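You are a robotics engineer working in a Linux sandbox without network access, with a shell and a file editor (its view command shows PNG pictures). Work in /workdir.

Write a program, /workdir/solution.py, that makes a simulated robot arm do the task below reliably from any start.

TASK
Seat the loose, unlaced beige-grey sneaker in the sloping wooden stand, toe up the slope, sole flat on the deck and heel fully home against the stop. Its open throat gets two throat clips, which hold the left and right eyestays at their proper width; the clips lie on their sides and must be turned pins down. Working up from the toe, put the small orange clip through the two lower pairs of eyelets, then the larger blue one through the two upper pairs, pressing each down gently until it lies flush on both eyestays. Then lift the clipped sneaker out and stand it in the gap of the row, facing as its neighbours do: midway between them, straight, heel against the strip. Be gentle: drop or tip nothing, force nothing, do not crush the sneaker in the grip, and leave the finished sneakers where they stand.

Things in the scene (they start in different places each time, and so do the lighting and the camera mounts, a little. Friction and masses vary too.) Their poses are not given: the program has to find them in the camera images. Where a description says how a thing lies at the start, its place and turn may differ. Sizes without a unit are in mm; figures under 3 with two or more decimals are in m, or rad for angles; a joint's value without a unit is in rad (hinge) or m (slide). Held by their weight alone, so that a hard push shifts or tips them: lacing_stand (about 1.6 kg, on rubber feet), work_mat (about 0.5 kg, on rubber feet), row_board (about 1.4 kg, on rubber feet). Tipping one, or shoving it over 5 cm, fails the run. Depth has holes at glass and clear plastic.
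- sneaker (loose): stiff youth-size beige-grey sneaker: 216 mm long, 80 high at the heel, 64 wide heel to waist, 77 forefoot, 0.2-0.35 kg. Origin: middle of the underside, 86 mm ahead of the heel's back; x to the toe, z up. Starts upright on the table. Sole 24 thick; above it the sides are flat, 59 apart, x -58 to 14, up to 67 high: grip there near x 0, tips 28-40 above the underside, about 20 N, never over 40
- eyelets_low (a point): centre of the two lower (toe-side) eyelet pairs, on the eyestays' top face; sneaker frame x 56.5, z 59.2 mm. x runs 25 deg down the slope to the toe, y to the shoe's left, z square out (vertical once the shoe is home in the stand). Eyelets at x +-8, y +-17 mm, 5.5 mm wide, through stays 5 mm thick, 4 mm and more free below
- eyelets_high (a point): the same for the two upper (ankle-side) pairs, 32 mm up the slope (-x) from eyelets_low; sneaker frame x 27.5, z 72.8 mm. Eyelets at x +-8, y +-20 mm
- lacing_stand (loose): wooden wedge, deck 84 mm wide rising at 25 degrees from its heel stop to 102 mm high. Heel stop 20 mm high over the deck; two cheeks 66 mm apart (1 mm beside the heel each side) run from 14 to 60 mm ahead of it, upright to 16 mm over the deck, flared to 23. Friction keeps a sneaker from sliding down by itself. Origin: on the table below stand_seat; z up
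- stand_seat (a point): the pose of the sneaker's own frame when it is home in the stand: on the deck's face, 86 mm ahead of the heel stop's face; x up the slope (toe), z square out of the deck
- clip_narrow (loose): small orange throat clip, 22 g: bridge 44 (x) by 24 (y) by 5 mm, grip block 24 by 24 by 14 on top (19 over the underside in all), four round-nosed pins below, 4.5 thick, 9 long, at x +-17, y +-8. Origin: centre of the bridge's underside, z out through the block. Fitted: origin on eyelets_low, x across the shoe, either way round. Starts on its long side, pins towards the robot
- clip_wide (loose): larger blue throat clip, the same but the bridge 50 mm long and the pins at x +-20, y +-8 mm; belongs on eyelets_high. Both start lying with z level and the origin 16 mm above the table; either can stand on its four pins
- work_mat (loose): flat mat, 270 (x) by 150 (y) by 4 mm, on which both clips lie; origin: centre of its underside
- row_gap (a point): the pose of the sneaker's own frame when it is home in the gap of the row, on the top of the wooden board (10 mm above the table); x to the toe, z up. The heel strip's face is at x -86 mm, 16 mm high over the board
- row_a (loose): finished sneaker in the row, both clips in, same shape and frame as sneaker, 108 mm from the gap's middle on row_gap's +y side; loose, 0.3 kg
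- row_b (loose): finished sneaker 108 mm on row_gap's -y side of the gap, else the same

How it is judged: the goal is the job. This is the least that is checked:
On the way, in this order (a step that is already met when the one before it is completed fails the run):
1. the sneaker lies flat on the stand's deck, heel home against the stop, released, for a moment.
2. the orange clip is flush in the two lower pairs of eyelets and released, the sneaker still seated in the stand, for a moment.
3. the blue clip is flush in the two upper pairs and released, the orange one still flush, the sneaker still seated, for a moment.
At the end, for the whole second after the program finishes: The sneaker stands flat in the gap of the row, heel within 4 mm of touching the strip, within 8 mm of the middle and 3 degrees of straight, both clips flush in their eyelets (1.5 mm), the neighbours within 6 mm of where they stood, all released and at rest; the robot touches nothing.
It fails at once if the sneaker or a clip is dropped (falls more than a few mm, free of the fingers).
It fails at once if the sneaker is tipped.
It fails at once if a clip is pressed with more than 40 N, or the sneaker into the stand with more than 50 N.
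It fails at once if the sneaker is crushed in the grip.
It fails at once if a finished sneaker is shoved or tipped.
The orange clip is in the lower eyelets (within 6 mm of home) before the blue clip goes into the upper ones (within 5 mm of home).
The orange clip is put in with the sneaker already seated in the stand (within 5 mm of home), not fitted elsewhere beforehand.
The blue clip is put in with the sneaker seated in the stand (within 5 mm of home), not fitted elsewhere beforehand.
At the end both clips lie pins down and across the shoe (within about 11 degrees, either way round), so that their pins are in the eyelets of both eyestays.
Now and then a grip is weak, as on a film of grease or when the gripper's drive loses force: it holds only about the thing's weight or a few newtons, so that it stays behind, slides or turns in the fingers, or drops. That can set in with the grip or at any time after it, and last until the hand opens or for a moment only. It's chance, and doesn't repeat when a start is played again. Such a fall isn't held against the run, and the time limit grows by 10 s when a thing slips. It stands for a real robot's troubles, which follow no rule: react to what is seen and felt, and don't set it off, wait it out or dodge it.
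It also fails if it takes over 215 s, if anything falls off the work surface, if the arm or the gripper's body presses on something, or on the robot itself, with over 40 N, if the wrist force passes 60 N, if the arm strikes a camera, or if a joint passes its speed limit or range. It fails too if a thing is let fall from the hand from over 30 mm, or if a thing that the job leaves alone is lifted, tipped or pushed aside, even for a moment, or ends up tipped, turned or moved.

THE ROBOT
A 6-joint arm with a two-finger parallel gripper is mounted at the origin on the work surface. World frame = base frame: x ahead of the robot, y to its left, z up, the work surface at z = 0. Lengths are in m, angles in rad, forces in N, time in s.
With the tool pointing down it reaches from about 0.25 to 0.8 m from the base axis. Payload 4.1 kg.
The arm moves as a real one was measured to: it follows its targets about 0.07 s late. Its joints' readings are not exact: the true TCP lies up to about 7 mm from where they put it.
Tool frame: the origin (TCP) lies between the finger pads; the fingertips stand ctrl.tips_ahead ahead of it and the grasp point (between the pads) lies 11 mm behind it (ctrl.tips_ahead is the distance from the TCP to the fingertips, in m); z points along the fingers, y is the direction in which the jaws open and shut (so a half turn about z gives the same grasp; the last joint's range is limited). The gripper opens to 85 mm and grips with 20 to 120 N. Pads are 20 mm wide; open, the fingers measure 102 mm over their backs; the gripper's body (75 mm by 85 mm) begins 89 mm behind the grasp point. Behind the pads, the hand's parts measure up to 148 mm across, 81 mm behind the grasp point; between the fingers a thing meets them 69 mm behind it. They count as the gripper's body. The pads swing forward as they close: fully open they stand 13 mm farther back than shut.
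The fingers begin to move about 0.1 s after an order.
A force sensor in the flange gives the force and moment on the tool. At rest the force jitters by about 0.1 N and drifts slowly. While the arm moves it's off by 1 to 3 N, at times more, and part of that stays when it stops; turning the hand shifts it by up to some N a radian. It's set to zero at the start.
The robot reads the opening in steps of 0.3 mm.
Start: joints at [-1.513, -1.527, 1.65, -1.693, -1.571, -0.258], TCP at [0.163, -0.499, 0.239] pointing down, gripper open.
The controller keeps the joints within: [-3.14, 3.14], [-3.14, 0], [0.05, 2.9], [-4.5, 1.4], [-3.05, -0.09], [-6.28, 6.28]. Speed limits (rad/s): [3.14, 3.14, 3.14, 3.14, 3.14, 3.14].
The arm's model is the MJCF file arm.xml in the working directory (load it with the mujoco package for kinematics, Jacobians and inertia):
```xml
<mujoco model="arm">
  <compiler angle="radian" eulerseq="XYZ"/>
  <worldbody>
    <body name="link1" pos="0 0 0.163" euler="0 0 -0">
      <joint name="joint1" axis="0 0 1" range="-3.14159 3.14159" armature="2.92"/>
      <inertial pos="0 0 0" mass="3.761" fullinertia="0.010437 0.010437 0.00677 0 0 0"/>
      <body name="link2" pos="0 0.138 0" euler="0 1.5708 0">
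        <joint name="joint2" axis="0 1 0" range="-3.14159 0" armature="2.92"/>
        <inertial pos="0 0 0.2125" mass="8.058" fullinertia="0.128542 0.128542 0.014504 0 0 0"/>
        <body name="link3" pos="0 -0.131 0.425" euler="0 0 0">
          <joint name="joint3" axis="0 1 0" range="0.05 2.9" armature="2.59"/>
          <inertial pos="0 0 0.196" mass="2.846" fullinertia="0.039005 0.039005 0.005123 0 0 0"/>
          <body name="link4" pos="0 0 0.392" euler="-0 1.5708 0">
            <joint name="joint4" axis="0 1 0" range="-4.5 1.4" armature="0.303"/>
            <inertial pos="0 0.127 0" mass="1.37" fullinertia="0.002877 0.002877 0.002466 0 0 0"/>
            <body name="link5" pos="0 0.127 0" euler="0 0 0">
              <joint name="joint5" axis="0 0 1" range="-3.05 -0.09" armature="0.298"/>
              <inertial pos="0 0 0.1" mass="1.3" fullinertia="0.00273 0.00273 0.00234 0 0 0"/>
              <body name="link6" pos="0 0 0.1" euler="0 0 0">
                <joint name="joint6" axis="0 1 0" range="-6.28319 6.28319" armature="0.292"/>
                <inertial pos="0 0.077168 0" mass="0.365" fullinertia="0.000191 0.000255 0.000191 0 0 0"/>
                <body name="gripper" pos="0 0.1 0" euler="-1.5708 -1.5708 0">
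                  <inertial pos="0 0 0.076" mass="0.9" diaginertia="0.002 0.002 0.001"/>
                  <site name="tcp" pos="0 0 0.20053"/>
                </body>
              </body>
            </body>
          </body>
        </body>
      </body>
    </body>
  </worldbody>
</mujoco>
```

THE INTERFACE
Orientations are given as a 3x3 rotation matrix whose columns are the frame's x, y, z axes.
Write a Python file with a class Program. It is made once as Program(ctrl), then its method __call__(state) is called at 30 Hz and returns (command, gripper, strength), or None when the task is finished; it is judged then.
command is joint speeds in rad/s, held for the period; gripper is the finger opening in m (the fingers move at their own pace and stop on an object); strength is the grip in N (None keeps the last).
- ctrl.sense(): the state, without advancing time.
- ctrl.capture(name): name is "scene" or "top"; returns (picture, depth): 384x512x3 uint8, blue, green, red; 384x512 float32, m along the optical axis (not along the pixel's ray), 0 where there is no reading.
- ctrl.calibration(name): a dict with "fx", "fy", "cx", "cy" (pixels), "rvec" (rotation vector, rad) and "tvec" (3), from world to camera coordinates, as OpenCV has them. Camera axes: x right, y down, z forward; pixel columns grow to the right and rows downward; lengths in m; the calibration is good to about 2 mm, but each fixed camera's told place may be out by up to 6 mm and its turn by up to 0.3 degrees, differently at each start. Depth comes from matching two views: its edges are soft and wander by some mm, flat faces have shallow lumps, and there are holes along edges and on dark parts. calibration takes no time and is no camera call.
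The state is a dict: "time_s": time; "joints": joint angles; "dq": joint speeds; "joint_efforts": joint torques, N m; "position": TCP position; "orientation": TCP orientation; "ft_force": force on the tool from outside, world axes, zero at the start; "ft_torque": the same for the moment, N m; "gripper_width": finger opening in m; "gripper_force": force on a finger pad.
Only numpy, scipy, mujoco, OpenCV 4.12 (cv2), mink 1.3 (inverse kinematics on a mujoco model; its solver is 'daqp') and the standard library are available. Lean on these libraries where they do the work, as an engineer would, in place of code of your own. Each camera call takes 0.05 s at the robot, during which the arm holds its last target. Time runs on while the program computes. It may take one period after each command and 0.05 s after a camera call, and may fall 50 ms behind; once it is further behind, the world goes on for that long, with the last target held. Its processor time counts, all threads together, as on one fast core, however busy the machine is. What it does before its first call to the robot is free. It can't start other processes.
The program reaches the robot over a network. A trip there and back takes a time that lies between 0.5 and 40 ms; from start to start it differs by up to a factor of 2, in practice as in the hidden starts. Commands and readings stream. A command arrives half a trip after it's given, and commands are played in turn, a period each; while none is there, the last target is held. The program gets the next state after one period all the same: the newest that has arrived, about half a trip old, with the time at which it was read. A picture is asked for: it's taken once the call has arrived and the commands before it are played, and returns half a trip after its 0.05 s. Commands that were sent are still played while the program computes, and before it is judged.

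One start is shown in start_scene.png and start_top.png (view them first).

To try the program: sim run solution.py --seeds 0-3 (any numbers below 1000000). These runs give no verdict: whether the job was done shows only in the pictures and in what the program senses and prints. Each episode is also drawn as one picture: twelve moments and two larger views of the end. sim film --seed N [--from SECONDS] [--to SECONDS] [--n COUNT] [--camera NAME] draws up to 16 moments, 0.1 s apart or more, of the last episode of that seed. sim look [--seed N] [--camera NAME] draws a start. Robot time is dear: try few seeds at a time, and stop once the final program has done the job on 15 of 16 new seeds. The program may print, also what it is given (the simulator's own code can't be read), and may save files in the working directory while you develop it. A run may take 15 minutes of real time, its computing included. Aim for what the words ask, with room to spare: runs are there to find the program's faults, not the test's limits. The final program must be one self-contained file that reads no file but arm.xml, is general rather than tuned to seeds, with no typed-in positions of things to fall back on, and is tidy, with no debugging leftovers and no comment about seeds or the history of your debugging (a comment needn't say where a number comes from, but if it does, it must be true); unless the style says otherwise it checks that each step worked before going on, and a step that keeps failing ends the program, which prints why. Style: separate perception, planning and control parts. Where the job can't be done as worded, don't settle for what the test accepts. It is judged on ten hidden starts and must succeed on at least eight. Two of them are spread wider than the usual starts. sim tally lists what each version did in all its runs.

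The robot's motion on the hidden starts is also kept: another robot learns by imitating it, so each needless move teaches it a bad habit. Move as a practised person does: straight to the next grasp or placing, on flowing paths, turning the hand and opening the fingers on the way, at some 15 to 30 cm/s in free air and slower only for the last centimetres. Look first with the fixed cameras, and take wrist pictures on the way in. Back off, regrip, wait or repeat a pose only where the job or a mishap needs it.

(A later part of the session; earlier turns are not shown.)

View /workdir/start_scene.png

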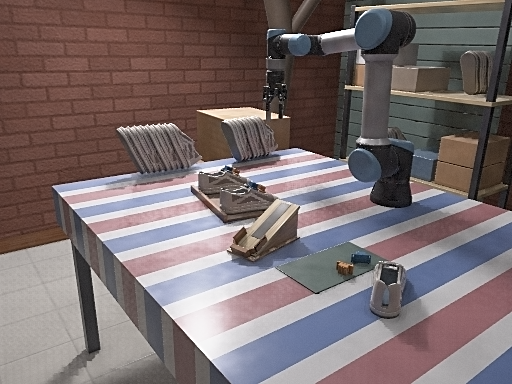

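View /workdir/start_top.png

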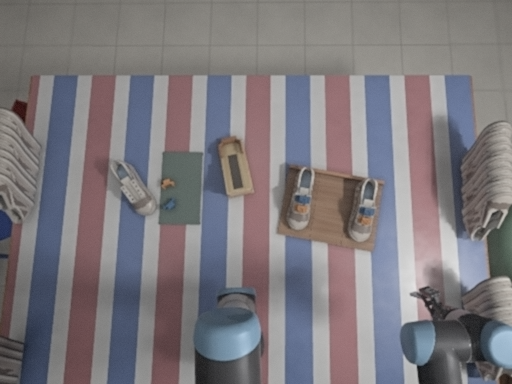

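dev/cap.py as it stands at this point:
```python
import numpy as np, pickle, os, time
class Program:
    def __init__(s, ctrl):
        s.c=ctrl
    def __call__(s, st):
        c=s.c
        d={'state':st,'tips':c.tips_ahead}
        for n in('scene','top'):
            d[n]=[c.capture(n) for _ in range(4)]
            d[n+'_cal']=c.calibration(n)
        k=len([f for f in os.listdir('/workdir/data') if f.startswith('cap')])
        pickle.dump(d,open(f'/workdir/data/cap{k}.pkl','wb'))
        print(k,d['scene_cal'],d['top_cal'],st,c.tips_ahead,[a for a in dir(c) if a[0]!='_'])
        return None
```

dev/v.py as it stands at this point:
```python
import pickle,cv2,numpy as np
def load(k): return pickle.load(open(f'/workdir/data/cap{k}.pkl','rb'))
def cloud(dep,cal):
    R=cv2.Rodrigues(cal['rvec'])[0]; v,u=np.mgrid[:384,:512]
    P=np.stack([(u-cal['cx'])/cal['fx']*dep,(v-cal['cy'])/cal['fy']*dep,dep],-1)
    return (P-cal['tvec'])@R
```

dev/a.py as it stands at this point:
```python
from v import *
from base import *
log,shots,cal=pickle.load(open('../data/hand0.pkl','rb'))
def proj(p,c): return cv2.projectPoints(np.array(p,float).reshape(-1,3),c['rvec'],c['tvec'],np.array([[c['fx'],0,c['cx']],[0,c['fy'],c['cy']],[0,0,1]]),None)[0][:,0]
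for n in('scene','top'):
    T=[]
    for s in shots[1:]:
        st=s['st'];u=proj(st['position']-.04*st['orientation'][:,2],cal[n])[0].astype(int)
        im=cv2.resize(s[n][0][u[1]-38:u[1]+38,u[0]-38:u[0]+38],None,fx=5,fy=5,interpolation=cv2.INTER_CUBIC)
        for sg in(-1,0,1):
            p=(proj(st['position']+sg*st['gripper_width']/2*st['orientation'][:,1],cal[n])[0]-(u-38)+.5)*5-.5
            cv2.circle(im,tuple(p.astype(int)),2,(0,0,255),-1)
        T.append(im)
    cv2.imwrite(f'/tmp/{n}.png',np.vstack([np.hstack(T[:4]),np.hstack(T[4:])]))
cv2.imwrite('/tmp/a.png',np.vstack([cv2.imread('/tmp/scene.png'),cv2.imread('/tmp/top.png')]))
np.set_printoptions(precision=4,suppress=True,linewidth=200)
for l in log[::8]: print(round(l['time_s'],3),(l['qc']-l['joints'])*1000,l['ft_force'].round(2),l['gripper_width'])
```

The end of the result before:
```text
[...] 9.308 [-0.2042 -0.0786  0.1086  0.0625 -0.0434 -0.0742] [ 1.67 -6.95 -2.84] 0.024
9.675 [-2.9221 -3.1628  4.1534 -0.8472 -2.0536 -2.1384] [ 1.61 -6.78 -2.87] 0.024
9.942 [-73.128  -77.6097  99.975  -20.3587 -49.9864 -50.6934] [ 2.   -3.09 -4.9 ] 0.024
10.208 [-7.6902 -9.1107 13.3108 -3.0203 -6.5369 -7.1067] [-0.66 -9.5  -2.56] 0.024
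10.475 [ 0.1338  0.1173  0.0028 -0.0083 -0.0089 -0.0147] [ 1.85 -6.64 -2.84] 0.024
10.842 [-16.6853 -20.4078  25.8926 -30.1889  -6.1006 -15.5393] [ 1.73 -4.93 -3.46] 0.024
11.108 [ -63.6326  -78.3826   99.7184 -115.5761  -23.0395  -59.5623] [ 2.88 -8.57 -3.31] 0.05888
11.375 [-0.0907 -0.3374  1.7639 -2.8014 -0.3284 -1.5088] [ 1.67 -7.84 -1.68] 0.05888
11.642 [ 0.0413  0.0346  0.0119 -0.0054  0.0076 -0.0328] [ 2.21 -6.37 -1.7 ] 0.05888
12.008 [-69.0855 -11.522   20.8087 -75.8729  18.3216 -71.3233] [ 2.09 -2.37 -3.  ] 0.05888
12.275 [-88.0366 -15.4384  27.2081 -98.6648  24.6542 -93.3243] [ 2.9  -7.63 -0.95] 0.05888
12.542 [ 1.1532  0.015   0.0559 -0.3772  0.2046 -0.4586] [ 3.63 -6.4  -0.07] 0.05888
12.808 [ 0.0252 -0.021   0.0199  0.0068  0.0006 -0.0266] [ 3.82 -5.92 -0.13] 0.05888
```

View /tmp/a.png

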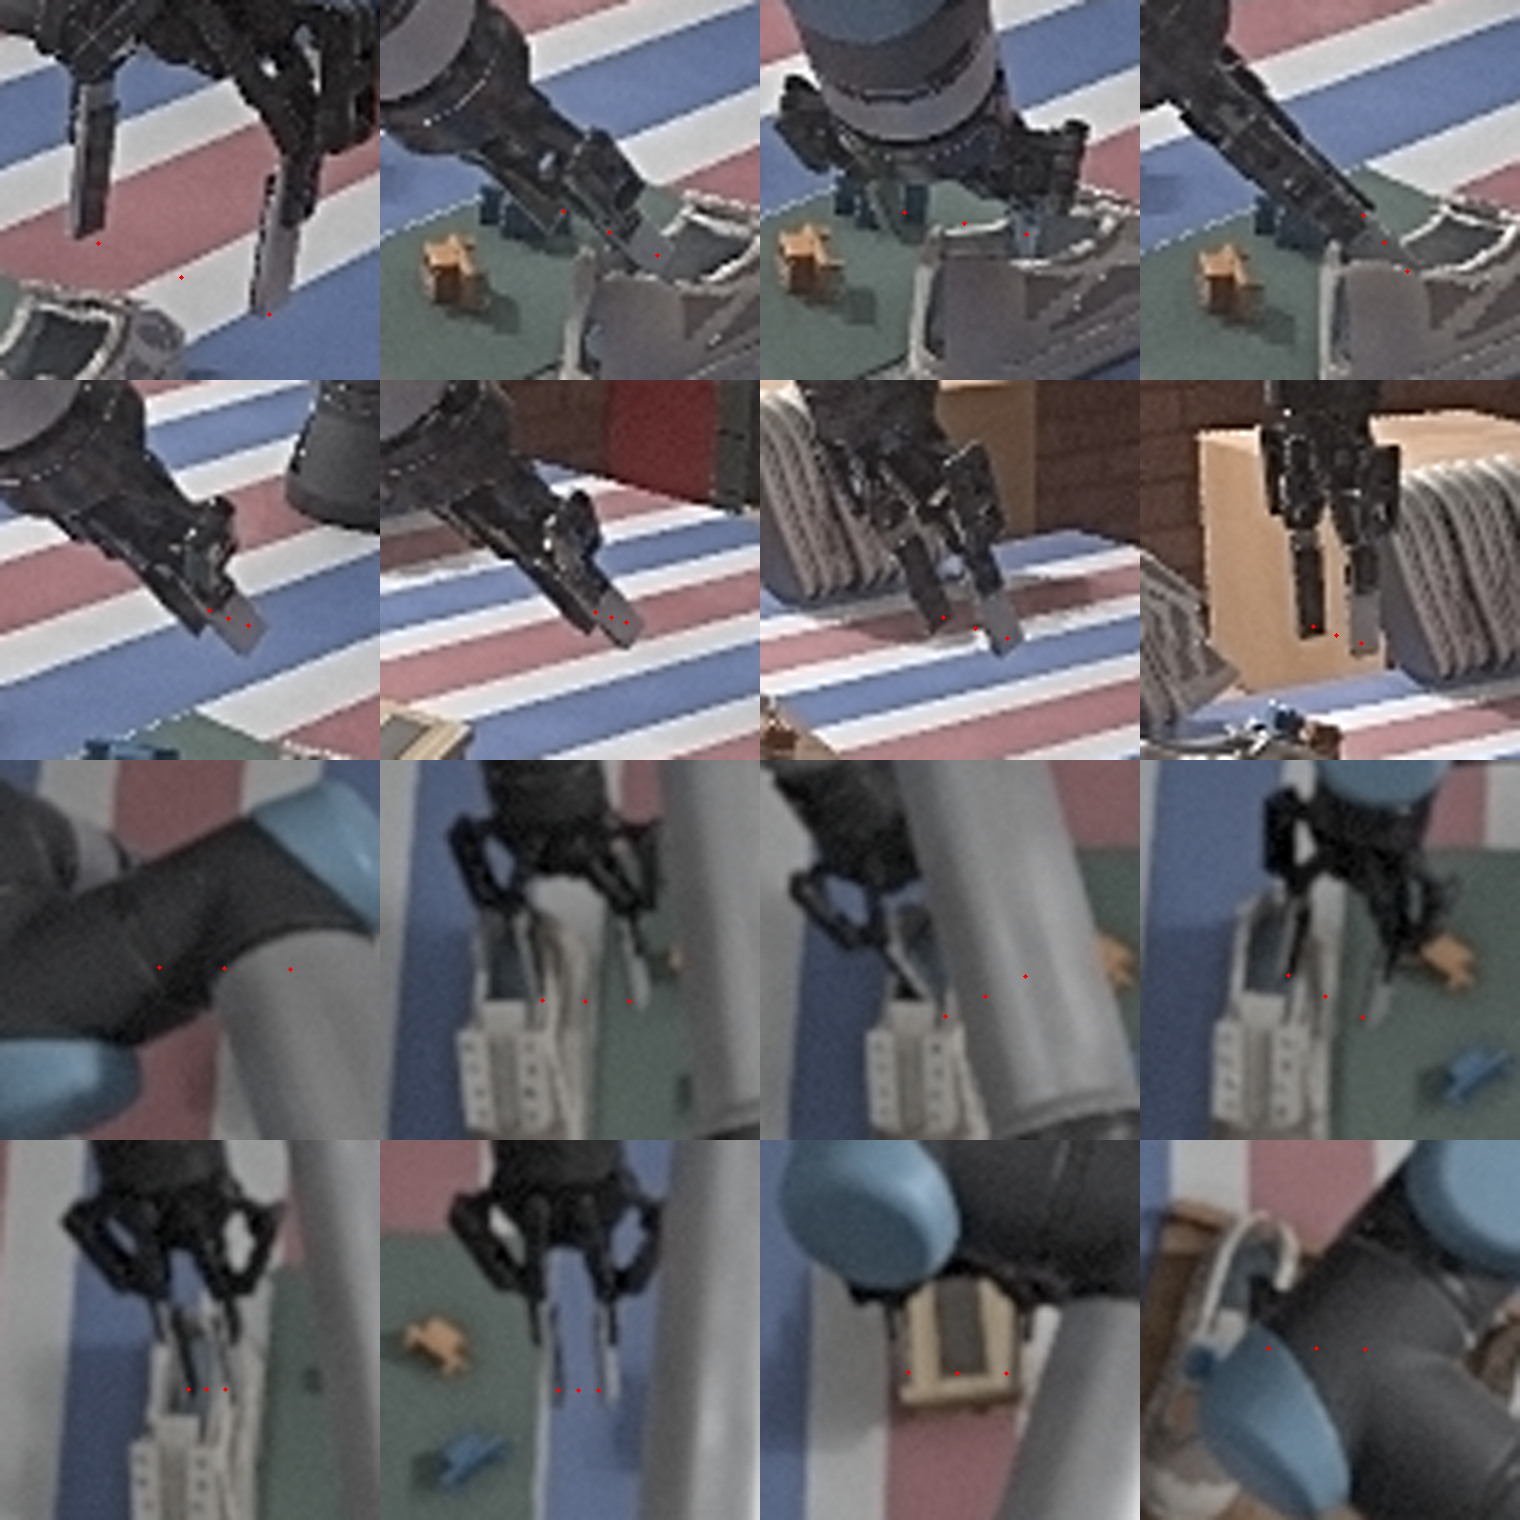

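```bash
cd /workdir; sim run dev/cap.py --seeds 12-39 | grep -c ran; cd dev; cat > a.py <<'E'
from v import *
ims=[]
for k in range(12,40):
    d=load(k); ims.append(d['top'][0][0][80:280,50:430])
cv2.imwrite('/tmp/a.png',np.vstack([np.hstack(ims[i:i+4]) for i in range(0,28,4)]))
for k in range(12):
  d=load(k)
  for n in('scene','top'):
    D=np.array([x[1] for x in d[n]]);ok=(D>0).all(0);P=cloud(D.mean(0),d[n+'_cal']);P1=cloud(D[0],d[n+'_cal'])
    m=ok&(abs(P[...,2])<.02)&(P[...,0]>.1)&(P[...,0]<.85)&(abs(P[...,1])<.7)
    for i in range(3):
        A=np.c_[P[m][:,:2]-[.5,0],np.ones(m.sum())];c=np.linalg.lstsq(A,P[m][:,2],rcond=None)[0];r=A@c-P[m][:,2];s1=(A@c-P1[m][:,2]).std();m[m]=abs(r)<2.5*r.std()
    print(n,(c*1000).round(1),(r.std()*1000).round(1),(s1*1000).round(1),end=' ')
  print()
E
python a.py
```

View /tmp/a.png

```text
28
scene [-2.2  3.6  3.3] 1.5 1.9 top [-1.8 -0.3  7.2] 1.8 2.8 
scene [ 1.9  1.4 -4.3] 1.7 2.1 top [0.1 4.6 0.1] 1.8 2.8 
scene [-3.6 -1.7  8.3] 1.6 2.1 top [-1.1  1.3  1.3] 1.8 2.9 
scene [ 0.5 -1.9 -3.4] 1.8 2.2 top [-1.7 -4.2  0.5] 1.9 2.9 
scene [-1.8  3.  -1.3] 1.7 2.2 top [0.3 1.3 5.2] 1.8 2.8 
scene [-1.5 -3.3  6.4] 1.8 2.3 top [-0.2  0.1 -1.6] 1.9 2.9 
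scene [ 4.  -4.6  2.2] 1.7 2.2 top [-0.5 -1.1  4.8] 1.9 2.9 
scene [ 1.6  0.8 -0.5] 1.7 2.1 top [ 2.1 -2.9  2.9] 1.8 2.8 
scene [-3.2  0.4  0.9] 1.7 2.1 top [ 3.6 -0.8 -1. ] 1.8 2.8 
scene [ 1.5  3.2 -0.7] 1.6 2.1 top [ 0.4 -1.   3. ] 1.8 2.9 
scene [-3.5 -1.4  2.9] 1.8 2.2 top [-3.1  0.2  1.8] 1.9 2.9 
scene [ 1.7  3.  -2.2] 1.8 2.2 top [-3.5  4.8 -3. ] 2.0 3.0
```

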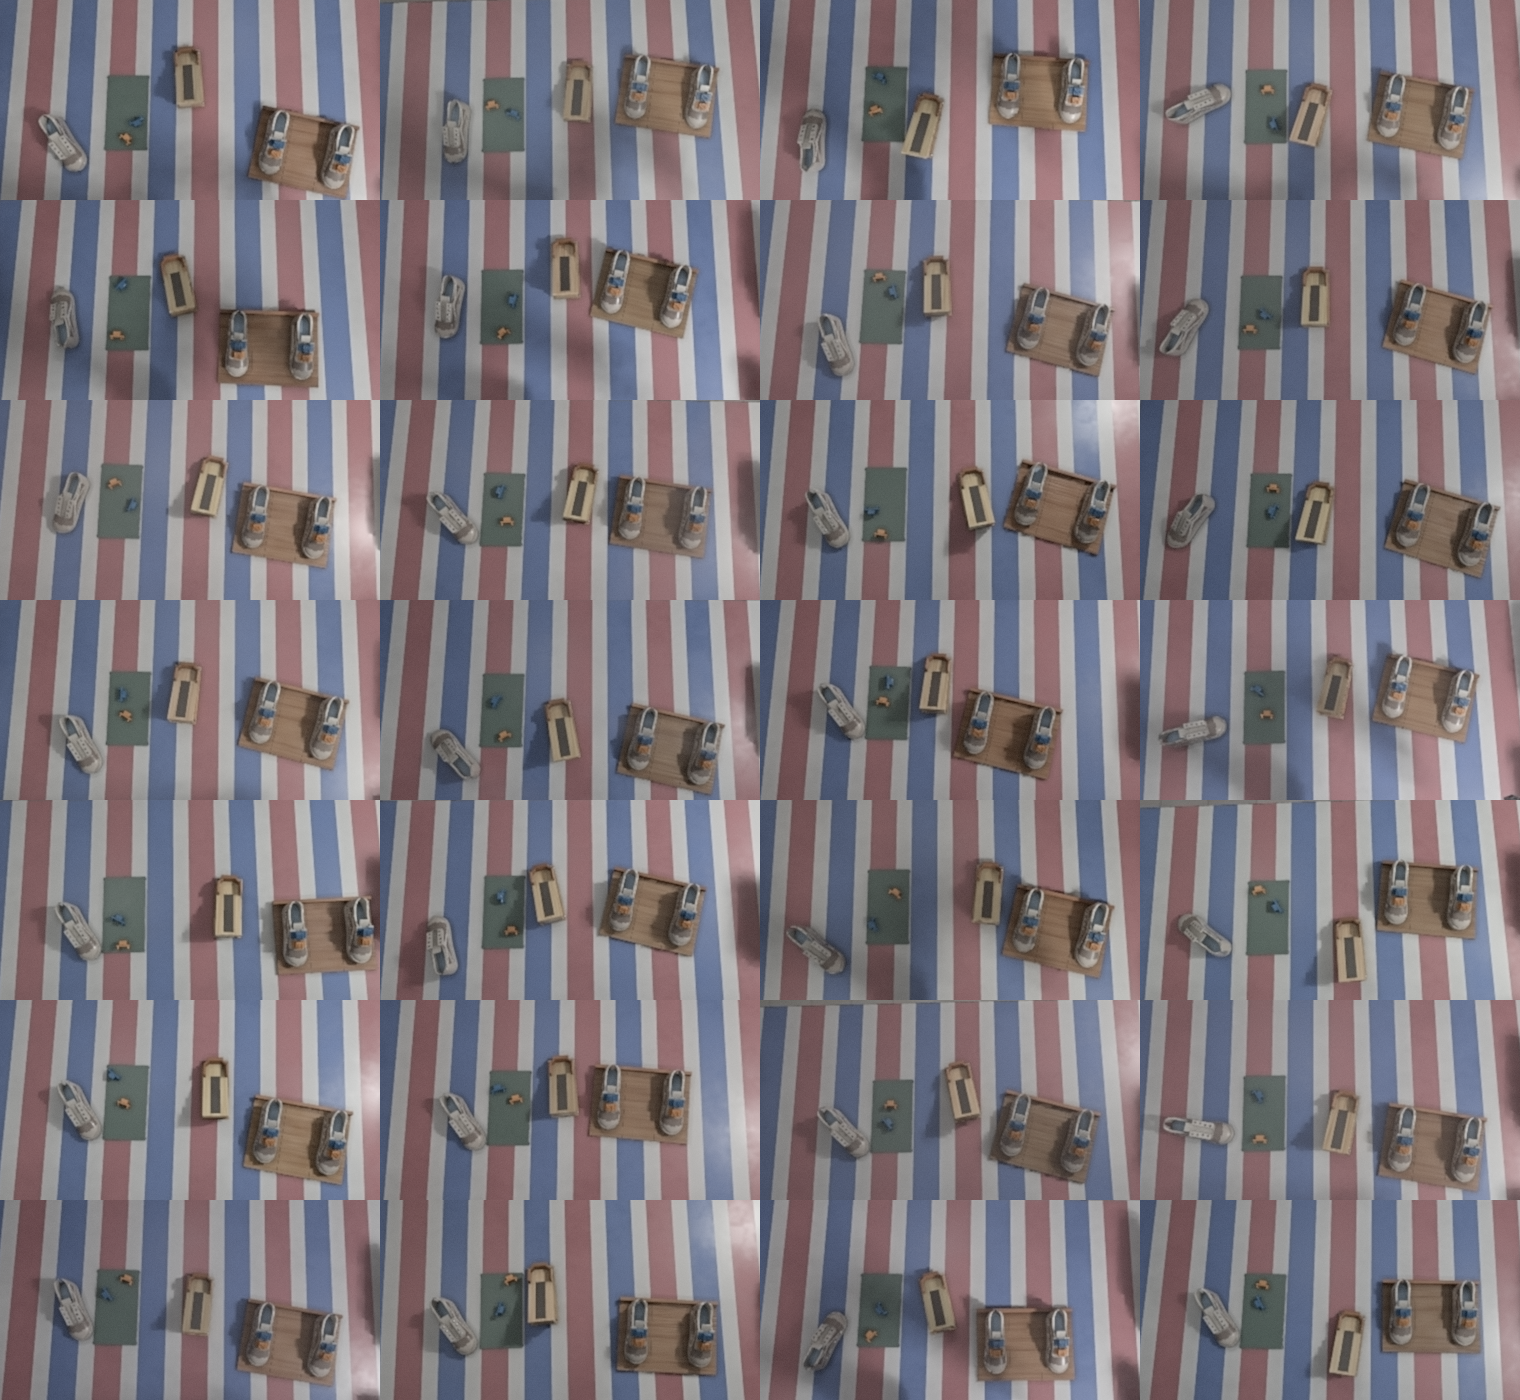

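```bash
cd /workdir/dev; cat > g.py <<'E'
from v import *
from scipy.spatial.transform import Rotation as Rot
from scipy import ndimage as ndi
np.set_printoptions(precision=4,suppress=True,linewidth=220)
class Cam:
    def __init__(s,c,dep):
        s.f=np.array([c['fx'],c['fy']]);s.c=np.array([c['cx'],c['cy']]);s.R=cv2.Rodrigues(c['rvec'])[0].T;s.p=-s.R@c['tvec']
        v,u=np.mgrid[:384,:512];s.rays=np.dstack([(u-s.c[0])/s.f[0],(v-s.c[1])/s.f[1],np.ones(u.shape)])
        P=s.cloud(dep);P=P[(dep>0)&(abs(P[...,2])<.02)&(P[...,0]>.1)&(P[...,0]<.85)&(abs(P[...,1])<.75)]
        A=np.c_[P[:,:2]-s.p[:2],np.ones(len(P))];m=np.ones(len(P),bool)
        for i in range(5):
            k=np.linalg.lstsq(A[m],P[m,2],rcond=None)[0];r=A@k-P[:,2];m=abs(r)<2.2*r[m].std()
        s.R=Rot.from_rotvec([-k[1],k[0],0]).as_matrix()@s.R;s.p[2]-=k[2]
    def cloud(s,d): return (s.rays*d[...,None])@s.R.T+s.p
    def proj(s,P):
        Q=(P-s.p)@s.R;return Q[...,:2]/Q[...,2:]*s.f+s.c
def get(k):
    d=load(k);o={}
    for n in('scene','top'):
        D=np.array([x[1] for x in d[n]]);D=D.sum(0)/np.maximum((D>0).sum(0),1)
        c=Cam(d[n+'_cal'],D);o[n]=(c,np.mean([x[0] for x in d[n]],0).astype(np.float32),D)
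    return o
def Rz(a):return Rot.from_euler('z',a).as_matrix()
def coarse(o):
    c,im,D=o['top'];P=c.cloud(D);ok=(D>0)&(P[...,0]>.2)&(P[...,0]<.9)&(abs(P[...,1])<.68)
    m=ok&(P[...,2]>.024);m=ndi.binary_opening(ndi.binary_closing(m),np.ones((7,7)));L,n=ndi.label(m);out=[]
    for i in range(1,n+1):
        s=(L==i)&ok;Q=P[s]
        if len(Q)<500 or np.percentile(Q[:,2],95)>.13:continue
        mu=Q.mean(0);a=np.linalg.svd(Q[:,:2]-mu[:2],full_matrices=False)[2][0];t=(Q[:,:2]-mu[:2])@a
        sl=np.polyfit(t,Q[:,2],1)[0]
        kind='stand' if abs(sl)>.27 else 'shoe'
        if (kind=='stand')!=(sl>0):a=-a
        out.append((kind,mu,np.arctan2(a[1],a[0]),Q,sl))
    return out
E
cat > a.py <<'E'
from g import *
acc={'stand':[],'shoe':[],'row':[]};ort={'stand':[],'row':[]}
for k in range(40):
    o=get(k);ob=sorted(coarse(o),key=lambda x:-x[1][1])
    print(k,[(x[0],x[1].round(3).tolist(),round(float(np.degrees(x[2]))),round(float(x[4]),2)) for x in ob])
    if len(ob)!=4:continue
    c,im,D=o['top'];P=c.cloud(D)[D>0]
    for name,mu,a in(('shoe',ob[0][1],ob[0][2]),('stand',ob[1][1],ob[1][2]),('row',(ob[2][1]+ob[3][1])/2,np.arctan2(*(ob[2][1]-ob[3][1])[1::-1])+np.pi/2)):
        Q=(P-[*mu[:2],0])@Rz(a);acc[name].append(Q[(abs(Q[:,0])<.2)&(abs(Q[:,1])<.2)])
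        if name!='shoe':
            y,x=np.mgrid[.2:-.2:-.0005,-.16:.16:.0005];z=x*0+.01 if name=='row' else .0625+x*np.tan(np.radians(25))
            uv=c.proj(np.dstack([x,y,z])@Rz(a).T+[*mu[:2],0]).astype(np.float32);ort[name].append(cv2.remap(im,uv[...,0],uv[...,1],cv2.INTER_CUBIC))
for n in('shoe','stand'):
    Q=np.vstack(acc[n]);print(n)
    for x in np.arange(-.12,.125,.008):
        print('%4d'%round(x*1000),*['%3d'%(1000*np.median(Q[(abs(Q[:,0]-x)<.002)&(abs(abs(Q[:,1])-y)<.002),2])) for y in np.arange(0,.056,.004)])
cv2.imwrite('/tmp/a.png',np.hstack([np.mean(ort[n],0) for n in ort])*1.4)
E
python a.py
```

View /tmp/a.png

```text
0 [('shoe', [0.516, 0.371, 0.047], -157, -0.02), ('stand', [0.606, -0.047, 0.062], -175, 0.35), ('shoe', [0.57, -0.263, 0.057], -18, 0.01), ('shoe', [0.508, -0.467, 0.058], 160, -0.01)]
1 [('shoe', [0.4, 0.442, 0.047], -91, -0.02), ('stand', [0.457, -0.118, 0.063], -167, 0.36), ('shoe', [0.378, -0.282, 0.057], 180, -0.0), ('shoe', [0.392, -0.496, 0.057], 178, -0.0)]
2 [('shoe', [0.53, 0.422, 0.047], -160, -0.04), ('stand', [0.505, 0.049, 0.063], 170, 0.35), ('shoe', [0.605, -0.203, 0.057], 177, -0.0), ('shoe', [0.596, -0.416, 0.058], 173, -0.01)]
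3 [('shoe', [0.494, 0.508, 0.048], -47, 0.04), ('stand', [0.408, -0.088, 0.061], -173, 0.34), ('shoe', [0.572, -0.302, 0.058], 172, -0.01), ('shoe', [0.547, -0.517, 0.059], 170, -0.02)]
4 [('shoe', [0.493, 0.371, 0.048], -155, -0.02), ('stand', [0.432, -0.059, 0.061], 168, 0.37), ('shoe', [0.62, -0.247, 0.058], 167, -0.01), ('shoe', [0.584, -0.458, 0.059], 167, -0.0)]
5 [('shoe', [0.456, 0.452, 0.048], -83, -0.02), ('stand', [0.464, 0.108, 0.062], 168, 0.36), ('shoe', [0.564, -0.215, 0.058], -7, 0.0), ('shoe', [0.542, -0.429, 0.058], 171, -0.02)]
6 [('shoe', [0.495, 0.394, 0.047], -132, -0.02), ('stand', [0.415, 0.047, 0.062], 176, 0.36), ('shoe', [0.559, -0.275, 0.058], 179, -0.01), ('shoe', [0.565, -0.488, 0.057], 177, -0.01)]
7 [('shoe', [0.501, 0.394, 0.048], -134, -0.04), ('stand', [0.601, -0.093, 0.064], -167, 0.35), ('shoe', [0.443, -0.292, 0.057], -179, -0.0), ('shoe', [0.455, -0.506, 0.058], 179, -0.02)]
8 [('shoe', [0.445, 0.491, 0.048], -136, -0.03), ('stand', [0.59, 0.037, 0.063], -172, 0.35), ('shoe', [0.578, -0.168, 0.058], 167, -0.0), ('shoe', [0.534, -0.376, 0.058], 166, -0.01)]
9 [('shoe', [0.517, 0.386, 0.048], -151, -0.01), ('stand', [0.567, -0.049, 0.062], 169, 0.36), ('shoe', [0.563, -0.314, 0.058], -14, 0.0), ('shoe', [0.52, -0.523, 0.058], 165, -0.02)]
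10 [('shoe', [0.388, 0.429, 0.048], 101, -0.04), ('stand', [0.505, -0.05, 0.061], 168, 0.36), ('shoe', [0.47, -0.304, 0.058], 0, 0.01), ('shoe', [0.479, -0.518, 0.058], 179, -0.02)]
11 [('shoe', [0.476, 0.471, 0.049], 161, -0.04), ('stand', [0.514, 0.024, 0.063], 176, 0.36), ('shoe', [0.487, -0.266, 0.058], -15, 0.0), ('shoe', [0.442, -0.474, 0.059], 165, -0.01)]
12 [('shoe', [0.429, 0.448, 0.047], -145, -0.03), ('stand', [0.632, 0.02, 0.064], -175, 0.34), ('shoe', [0.434, -0.273, 0.058], -15, 0.01), ('shoe', [0.389, -0.482, 0.058], -17, 0.01)]
13 [('shoe', [0.481, 0.386, 0.048], 176, -0.05), ('stand', [0.583, -0.038, 0.064], 175, 0.36), ('shoe', [0.615, -0.249, 0.058], 168, -0.0), ('shoe', [0.58, -0.459, 0.058], 167, -0.0)]
14 [('shoe', [0.393, 0.464, 0.048], 2, 0.03), ('stand', [0.433, 0.094, 0.061], 168, 0.35), ('shoe', [0.594, -0.201, 0.058], 175, -0.01), ('shoe', [0.58, -0.414, 0.059], 172, -0.02)]
15 [('shoe', [0.54, 0.464, 0.048], -65, -0.03), ('stand', [0.477, 0.073, 0.062], 163, 0.33), ('shoe', [0.523, -0.211, 0.058], 167, -0.01), ('shoe', [0.478, -0.421, 0.058], 166, -0.03)]
16 [('shoe', [0.498, 0.445, 0.048], 11, 0.03), ('stand', [0.599, 0.053, 0.063], -167, 0.32), ('shoe', [0.415, -0.147, 0.06], 177, -0.0), ('shoe', [0.41, -0.36, 0.059], -5, 0.0)]
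17 [('shoe', [0.539, 0.409, 0.048], 173, -0.03), ('stand', [0.639, 0.003, 0.064], -179, 0.34), ('shoe', [0.61, -0.173, 0.057], -15, 0.01), ('shoe', [0.552, -0.378, 0.057], 163, -0.03)]
18 [('shoe', [0.394, 0.383, 0.049], -160, -0.03), ('stand', [0.581, 0.043, 0.063], -178, 0.32), ('shoe', [0.5, -0.298, 0.058], 165, -0.01), ('shoe', [0.45, -0.507, 0.058], 163, -0.02)]
19 [('shoe', [0.476, 0.487, 0.048], -28, 0.04), ('stand', [0.567, 0.036, 0.061], 179, 0.35), ('shoe', [0.525, -0.291, 0.059], 163, -0.02), ('shoe', [0.468, -0.497, 0.058], 161, -0.01)]
20 [('shoe', [0.523, 0.398, 0.048], 166, -0.04), ('stand', [0.572, -0.08, 0.062], 170, 0.36), ('shoe', [0.49, -0.25, 0.058], 169, -0.0), ('shoe', [0.462, -0.461, 0.057], 170, -0.0)]
21 [('shoe', [0.494, 0.396, 0.048], -138, -0.04), ('stand', [0.57, -0.044, 0.063], 170, 0.36), ('shoe', [0.542, -0.23, 0.059], 172, -0.0), ('shoe', [0.513, -0.441, 0.058], 170, -0.03)]
22 [('shoe', [0.477, 0.419, 0.048], -149, -0.03), ('stand', [0.523, -0.099, 0.063], -167, 0.36), ('shoe', [0.558, -0.285, 0.058], -18, 0.0), ('shoe', [0.496, -0.49, 0.059], 160, -0.02)]
23 [('shoe', [0.5, 0.494, 0.048], 146, -0.04), ('stand', [0.501, 0.061, 0.062], 172, 0.37), ('shoe', [0.517, -0.277, 0.058], 162, -0.0), ('shoe', [0.456, -0.482, 0.057], 160, -0.01)]
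24 [('shoe', [0.406, 0.387, 0.047], -150, -0.02), ('stand', [0.563, 0.031, 0.062], 178, 0.36), ('shoe', [0.519, -0.25, 0.058], -16, 0.0), ('shoe', [0.47, -0.458, 0.059], 163, -0.0)]
25 [('shoe', [0.371, 0.382, 0.048], 44, 0.03), ('stand', [0.439, 0.017, 0.062], -170, 0.35), ('shoe', [0.433, -0.26, 0.058], -14, 0.01), ('shoe', [0.386, -0.47, 0.057], 164, -0.01)]
26 [('shoe', [0.498, 0.388, 0.047], -143, -0.03), ('stand', [0.582, 0.063, 0.062], 177, 0.33), ('shoe', [0.466, -0.093, 0.059], 167, -0.01), ('shoe', [0.421, -0.301, 0.058], 165, -0.0)]
27 [('shoe', [0.444, 0.474, 0.048], -77, -0.03), ('stand', [0.571, -0.021, 0.061], 168, 0.35), ('shoe', [0.587, -0.247, 0.057], -16, 0.0), ('shoe', [0.529, -0.453, 0.058], 163, -0.02)]
28 [('shoe', [0.482, 0.381, 0.048], -148, -0.01), ('stand', [0.529, -0.132, 0.063], 177, 0.35), ('shoe', [0.457, -0.353, 0.059], 0, 0.0), ('shoe', [0.467, -0.565, 0.059], 178, -0.01)]
29 [('shoe', [0.403, 0.441, 0.048], 14, 0.02), ('stand', [0.568, 0.075, 0.062], -168, 0.33), ('shoe', [0.559, -0.197, 0.058], -14, 0.0), ('shoe', [0.512, -0.405, 0.058], -16, 0.0)]
30 [('shoe', [0.386, 0.46, 0.049], -129, -0.03), ('stand', [0.546, -0.119, 0.062], 173, 0.36), ('shoe', [0.476, -0.256, 0.058], -16, 0.0), ('shoe', [0.425, -0.465, 0.058], 163, -0.0)]
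31 [('shoe', [0.471, 0.443, 0.048], 54, 0.03), ('stand', [0.389, -0.06, 0.063], -178, 0.37), ('shoe', [0.602, -0.226, 0.059], 173, -0.01), ('shoe', [0.58, -0.44, 0.058], 171, -0.01)]
32 [('shoe', [0.501, 0.383, 0.048], -149, -0.03), ('stand', [0.559, -0.081, 0.064], -178, 0.35), ('shoe', [0.445, -0.261, 0.058], -12, 0.01), ('shoe', [0.41, -0.471, 0.057], 166, -0.01)]
33 [('shoe', [0.484, 0.39, 0.047], -147, -0.03), ('stand', [0.585, 0.045, 0.063], -174, 0.35), ('shoe', [0.566, -0.119, 0.058], -6, 0.0), ('shoe', [0.547, -0.332, 0.057], 172, -0.0)]
34 [('shoe', [0.47, 0.393, 0.047], -135, -0.02), ('stand', [0.587, -0.03, 0.062], -168, 0.35), ('shoe', [0.484, -0.213, 0.057], -17, 0.01), ('shoe', [0.43, -0.419, 0.058], 162, -0.0)]
35 [('shoe', [0.474, 0.431, 0.047], -101, -0.04), ('stand', [0.471, -0.039, 0.063], 169, 0.37), ('shoe', [0.435, -0.248, 0.058], -12, 0.01), ('shoe', [0.397, -0.459, 0.058], 167, -0.02)]
36 [('shoe', [0.522, 0.37, 0.048], -156, -0.03), ('stand', [0.524, -0.053, 0.062], 175, 0.37), ('shoe', [0.445, -0.272, 0.058], 168, -0.01), ('shoe', [0.412, -0.483, 0.059], 167, -0.03)]
37 [('shoe', [0.485, 0.383, 0.048], -147, -0.03), ('stand', [0.566, 0.083, 0.062], -175, 0.35), ('shoe', [0.449, -0.238, 0.058], -6, 0.01), ('shoe', [0.436, -0.452, 0.058], 172, -0.0)]
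38 [('shoe', [0.415, 0.41, 0.048], -24, 0.03), ('stand', [0.539, 0.022, 0.063], -168, 0.34), ('shoe', [0.424, -0.178, 0.058], 1, 0.0), ('shoe', [0.433, -0.391, 0.058], 178, -0.0)]
39 [('shoe', [0.503, 0.385, 0.048], -147, -0.03), ('stand', [0.398, -0.059, 0.063], 173, 0.37), ('shoe', [0.532, -0.242, 0.057], -2, 0.02), ('shoe', [0.532, -0.456, 0.058], 175, -0.01)]
shoe
-120  11  11  10   3   1   0   0   0   0   0   0   0   0   0
-112  13  21  27  24   7   1   1   0   0   0   0   0   0   0
-104  26  27  33  41  40  13   2   3   1   0   0   0   0   0
 -96  31  30  33  37  43  46  21   5   3   1   0   0   0   0
 -88  31  31  34  36  44  49  51  24  10   1   0   0   0   0
 -80  31  31  30  32  34  51  54  41  14   2   0   1   1   0
 -72  30  31  31  30  31  46  53  44  19   3   1   0   1   0
 -64  31  30  31  30  32  44  52  44  18   2   1   0   0   0
 -56  31  33  34  33  43  47  50  43  15   2   1   0   0   0
 -48  33  34  36  43  43  50  52  39  13   1   0   0   0   0
 -40  40  41  44  48  53  56  52  36  11   2   0   1   0   0
 -32  60  56  62  53  57  59  52  38  11   0   0   0   0   0
 -24  73  72  70  68  62  61  53  31   8   1   0   0   0   0
 -16  72  72  71  70  69  66  58  31   6   0   0   0   0   0
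  -8  70  70  70  71  71  71  59  31   8   0   1   0   0   0
   0  67  67  68  71  73  72  64  29   5   1   0   0   0   0
   8  63  64  64  67  70  69  60  29   7   1   0   1   0   1
  16  60  60  61  63  66  66  57  30   8   2   0   0   1   0
  24  56  57  58  58  61  61  55  32  12   2   0   0   0   0
  32  52  52  54  55  57  58  53  36  14   3   0   1   0   0
  40  48  49  50  51  53  53  50  38  20   6   1   0   0   0
  48  46  46  47  48  49  49  44  35  22   6   1   1   1   0
  56  45  45  45  45  44  43  40  32  22   7   2   1   1   1
  64  43  43  43  42  42  40  36  29  18   4   3   1   2   1
  72  41  41  41  40  39  37  33  25  14   4   2   2   2   1
  80  39  38  38  37  36  34  30  22  12   3   3   2   2   0
  88  36  35  35  34  32  29  24  15   5   3   2   1   1   1
  96  31  31  30  28  26  20  14   5   2   1   2   0   0   0
 104  21  23  19  16  12   4   3   2   1   1   0   0   0   0
 112   3   3   3   1   1   1   1   0   0   0   0   0   0   0
 120   1   0   0   0   0   0   0   0   0   0   0   0   0   0
stand
-120  20  21  21  21  22  24  26  26  24  23  17  11   5   1
-112  17  17  17  17  17  18  20  24  28  30  26  15   6   1
-104  19  20  20  20  20  20  20  22  29  34  32  20   7   2
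 -96  24  23  24  23  23  23  23  26  32  37  34  18   7   2
 -88  27  27  27  27  27  27  27  29  35  41  36  21  10   2
 -80  30  31  31  31  30  30  31  33  39  43  39  22   9   2
 -72  34  34  34  34  34  35  34  36  40  43  38  19   7   2
 -64  38  38  38  38  38  38  38  38  39  39  33  18   7   1
 -56  42  42  42  42  42  41  41  41  41  39  31  16   6   1
 -48  45  45  45  45  46  45  45  45  44  42  34  18   6   1
 -40  49  49  49  49  49  49  49  48  48  45  35  17   6   1
 -32  52  52  52  52  52  52  52  51  51  49  39  20   9   2
 -24  56  56  56  56  56  55  55  55  55  52  40  22   8   2
 -16  60  59  60  60  59  59  59  59  58  56  45  24   7   1
  -8  63  63  63  63  63  62  63  62  62  59  46  23   8   2
   0  66  67  67  67  66  66  66  66  66  63  50  25   7   2
   8  70  70  70  70  70  70  70  70  69  66  54  24   7   2
  16  73  74  74  74  74  74  73  73  73  70  55  27  11   3
  24  76  77  77  77  77  77  77  77  77  74  58  27   7   3
  32  81  81  81  81  81  81  81  81  80  77  63  31   9   3
  40  84  85  85  84  84  84  84  84  83  80  65  28  11   3
  48  88  88  88  88  88  88  87  88  87  85  70  39  14   4
  56  91  92  92  92  92  91  91  91  91  87  72  41  14   2
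  64  95  95  95  95  95  95  95  95  95  91  73  33   9   3
  72  97  98  98  97  97  97  97  97  97  90  66  15   5   1
  80  40  51  41  41  45  48  46  46  45  25   9   3   2   1
  88   1   0   0   1   0   0   0   0   0   0   0   0   0   0
  96   0   0   0   0   0   0   0   0   0   0   0   0   0   0
 104   0   0   0   0   0   0   0   0   0   0   0   0   0   0
 112   0   0   0   0   0   0   0   0   0   0   0   0   0   0
 120   0   0   0   0   0   0   0   0   0   0   0   0   0   0
[ WARN:0@7.180] global loadsave.cpp:1063 imwrite_ Unsupported depth image for selected encoder is fallbacked to CV_8U.
```

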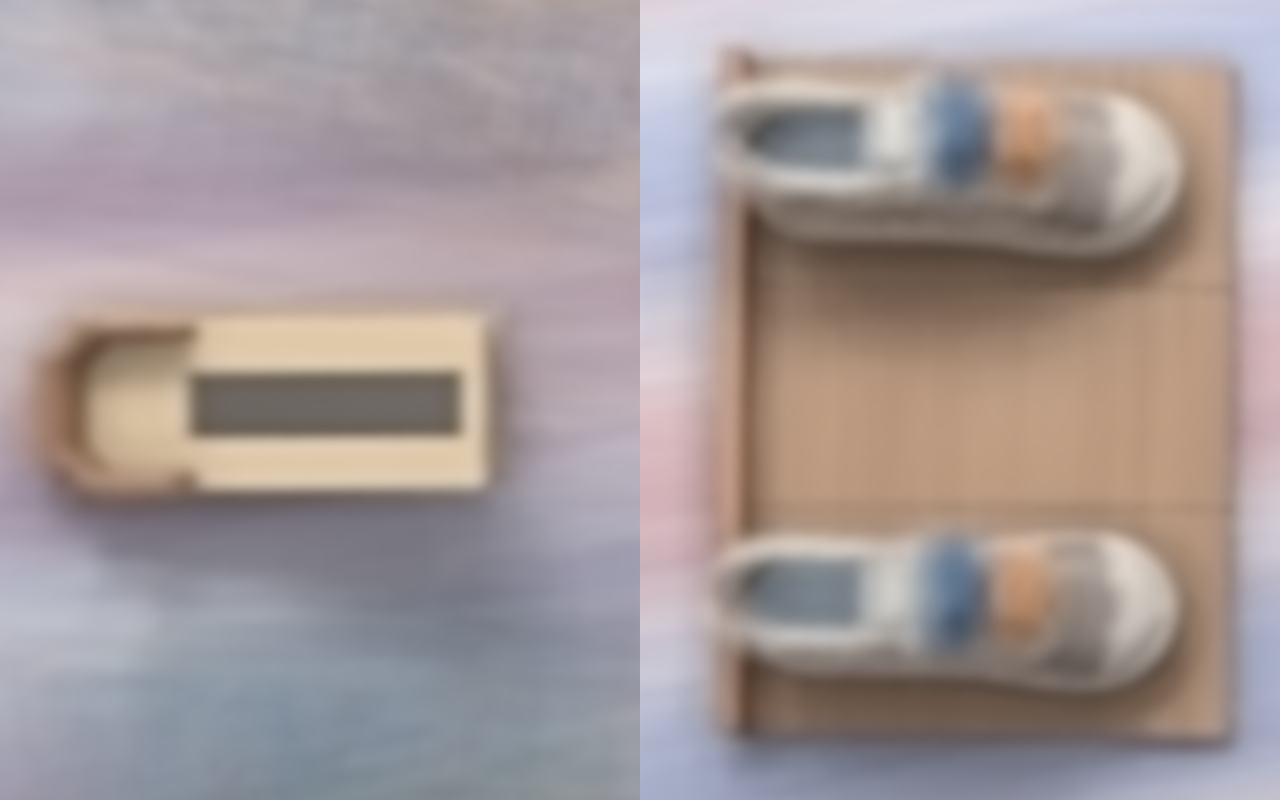

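```bash
cd /workdir; cat > dev/p1.py <<'E'
class Program(Base):
    name='hand'
    def run(s):
        s.shot()
        yield from s.mj([.5,-.1,.4],tool(0,0))
        yield from s.mj([.58,-.07,.65],tool(0,-.8))
        for sp,w in[(0,.085),(0,.059),(0,.044),(0,.024),(1.5708,.024),(1.5708,.059)]:
            s.w=w
            yield from s.mj([.56,-.07,.8],tool(0,-1.2,sp)); yield from s.wait(.3); s.shot()
E
cat dev/base.py dev/p1.py > dev/t.py; sim run dev/t.py --seeds 0; cd dev; cat > a.py <<'E'
from g import *
log,shots,cal=pickle.load(open('../data/hand1.pkl','rb'))
c=Cam(cal['top'],shots[0]['top'][1]);T=[]
for i,s in enumerate(shots[1:]):
    st=s['st'];R=st['orientation'];b,a=np.mgrid[.02:-.22:-.0004,-.1:.1:.0004]
    P=st['position']+b[...,None]*R[:,2]+a[...,None]*R[:,1 if i<4 else 0]
    uv=c.proj(P).astype(np.float32);im=cv2.remap(s['top'][0],uv[...,0],uv[...,1],cv2.INTER_CUBIC);im=(255*(im/255)**.6).astype(np.uint8)
    im[::25,::25]=(0,0,255);im[1::25,::25]=(0,0,255);im[::25,1::25]=(0,0,255);im[50,::3]=(0,255,0);im[::3,250]=(0,255,0);T.append(im)
    print((c.p-st['position'])@R)
cv2.imwrite('/tmp/a.png',np.vstack([np.hstack(T[:3]),np.hstack(T[3:])]))
E
python a.py
```

View /tmp/a.png

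```text
seed 0: ran (12.37 s)
  peaks (forces smoothed over 0.04 s; joint_speed as a share of its limit): {'wrist_N': 4.29, 'joint_speed': 0.54}
seed 0 drawn, picture: /workdir/pics/film_42_0.png
1 run
[-0.2974  0.0004 -0.3566]
[-0.2974  0.0004 -0.3566]
[-0.2974  0.0004 -0.3566]
[-0.2974  0.0004 -0.3566]
[ 0.0004  0.2974 -0.3566]
[ 0.0004  0.2974 -0.3566]
```

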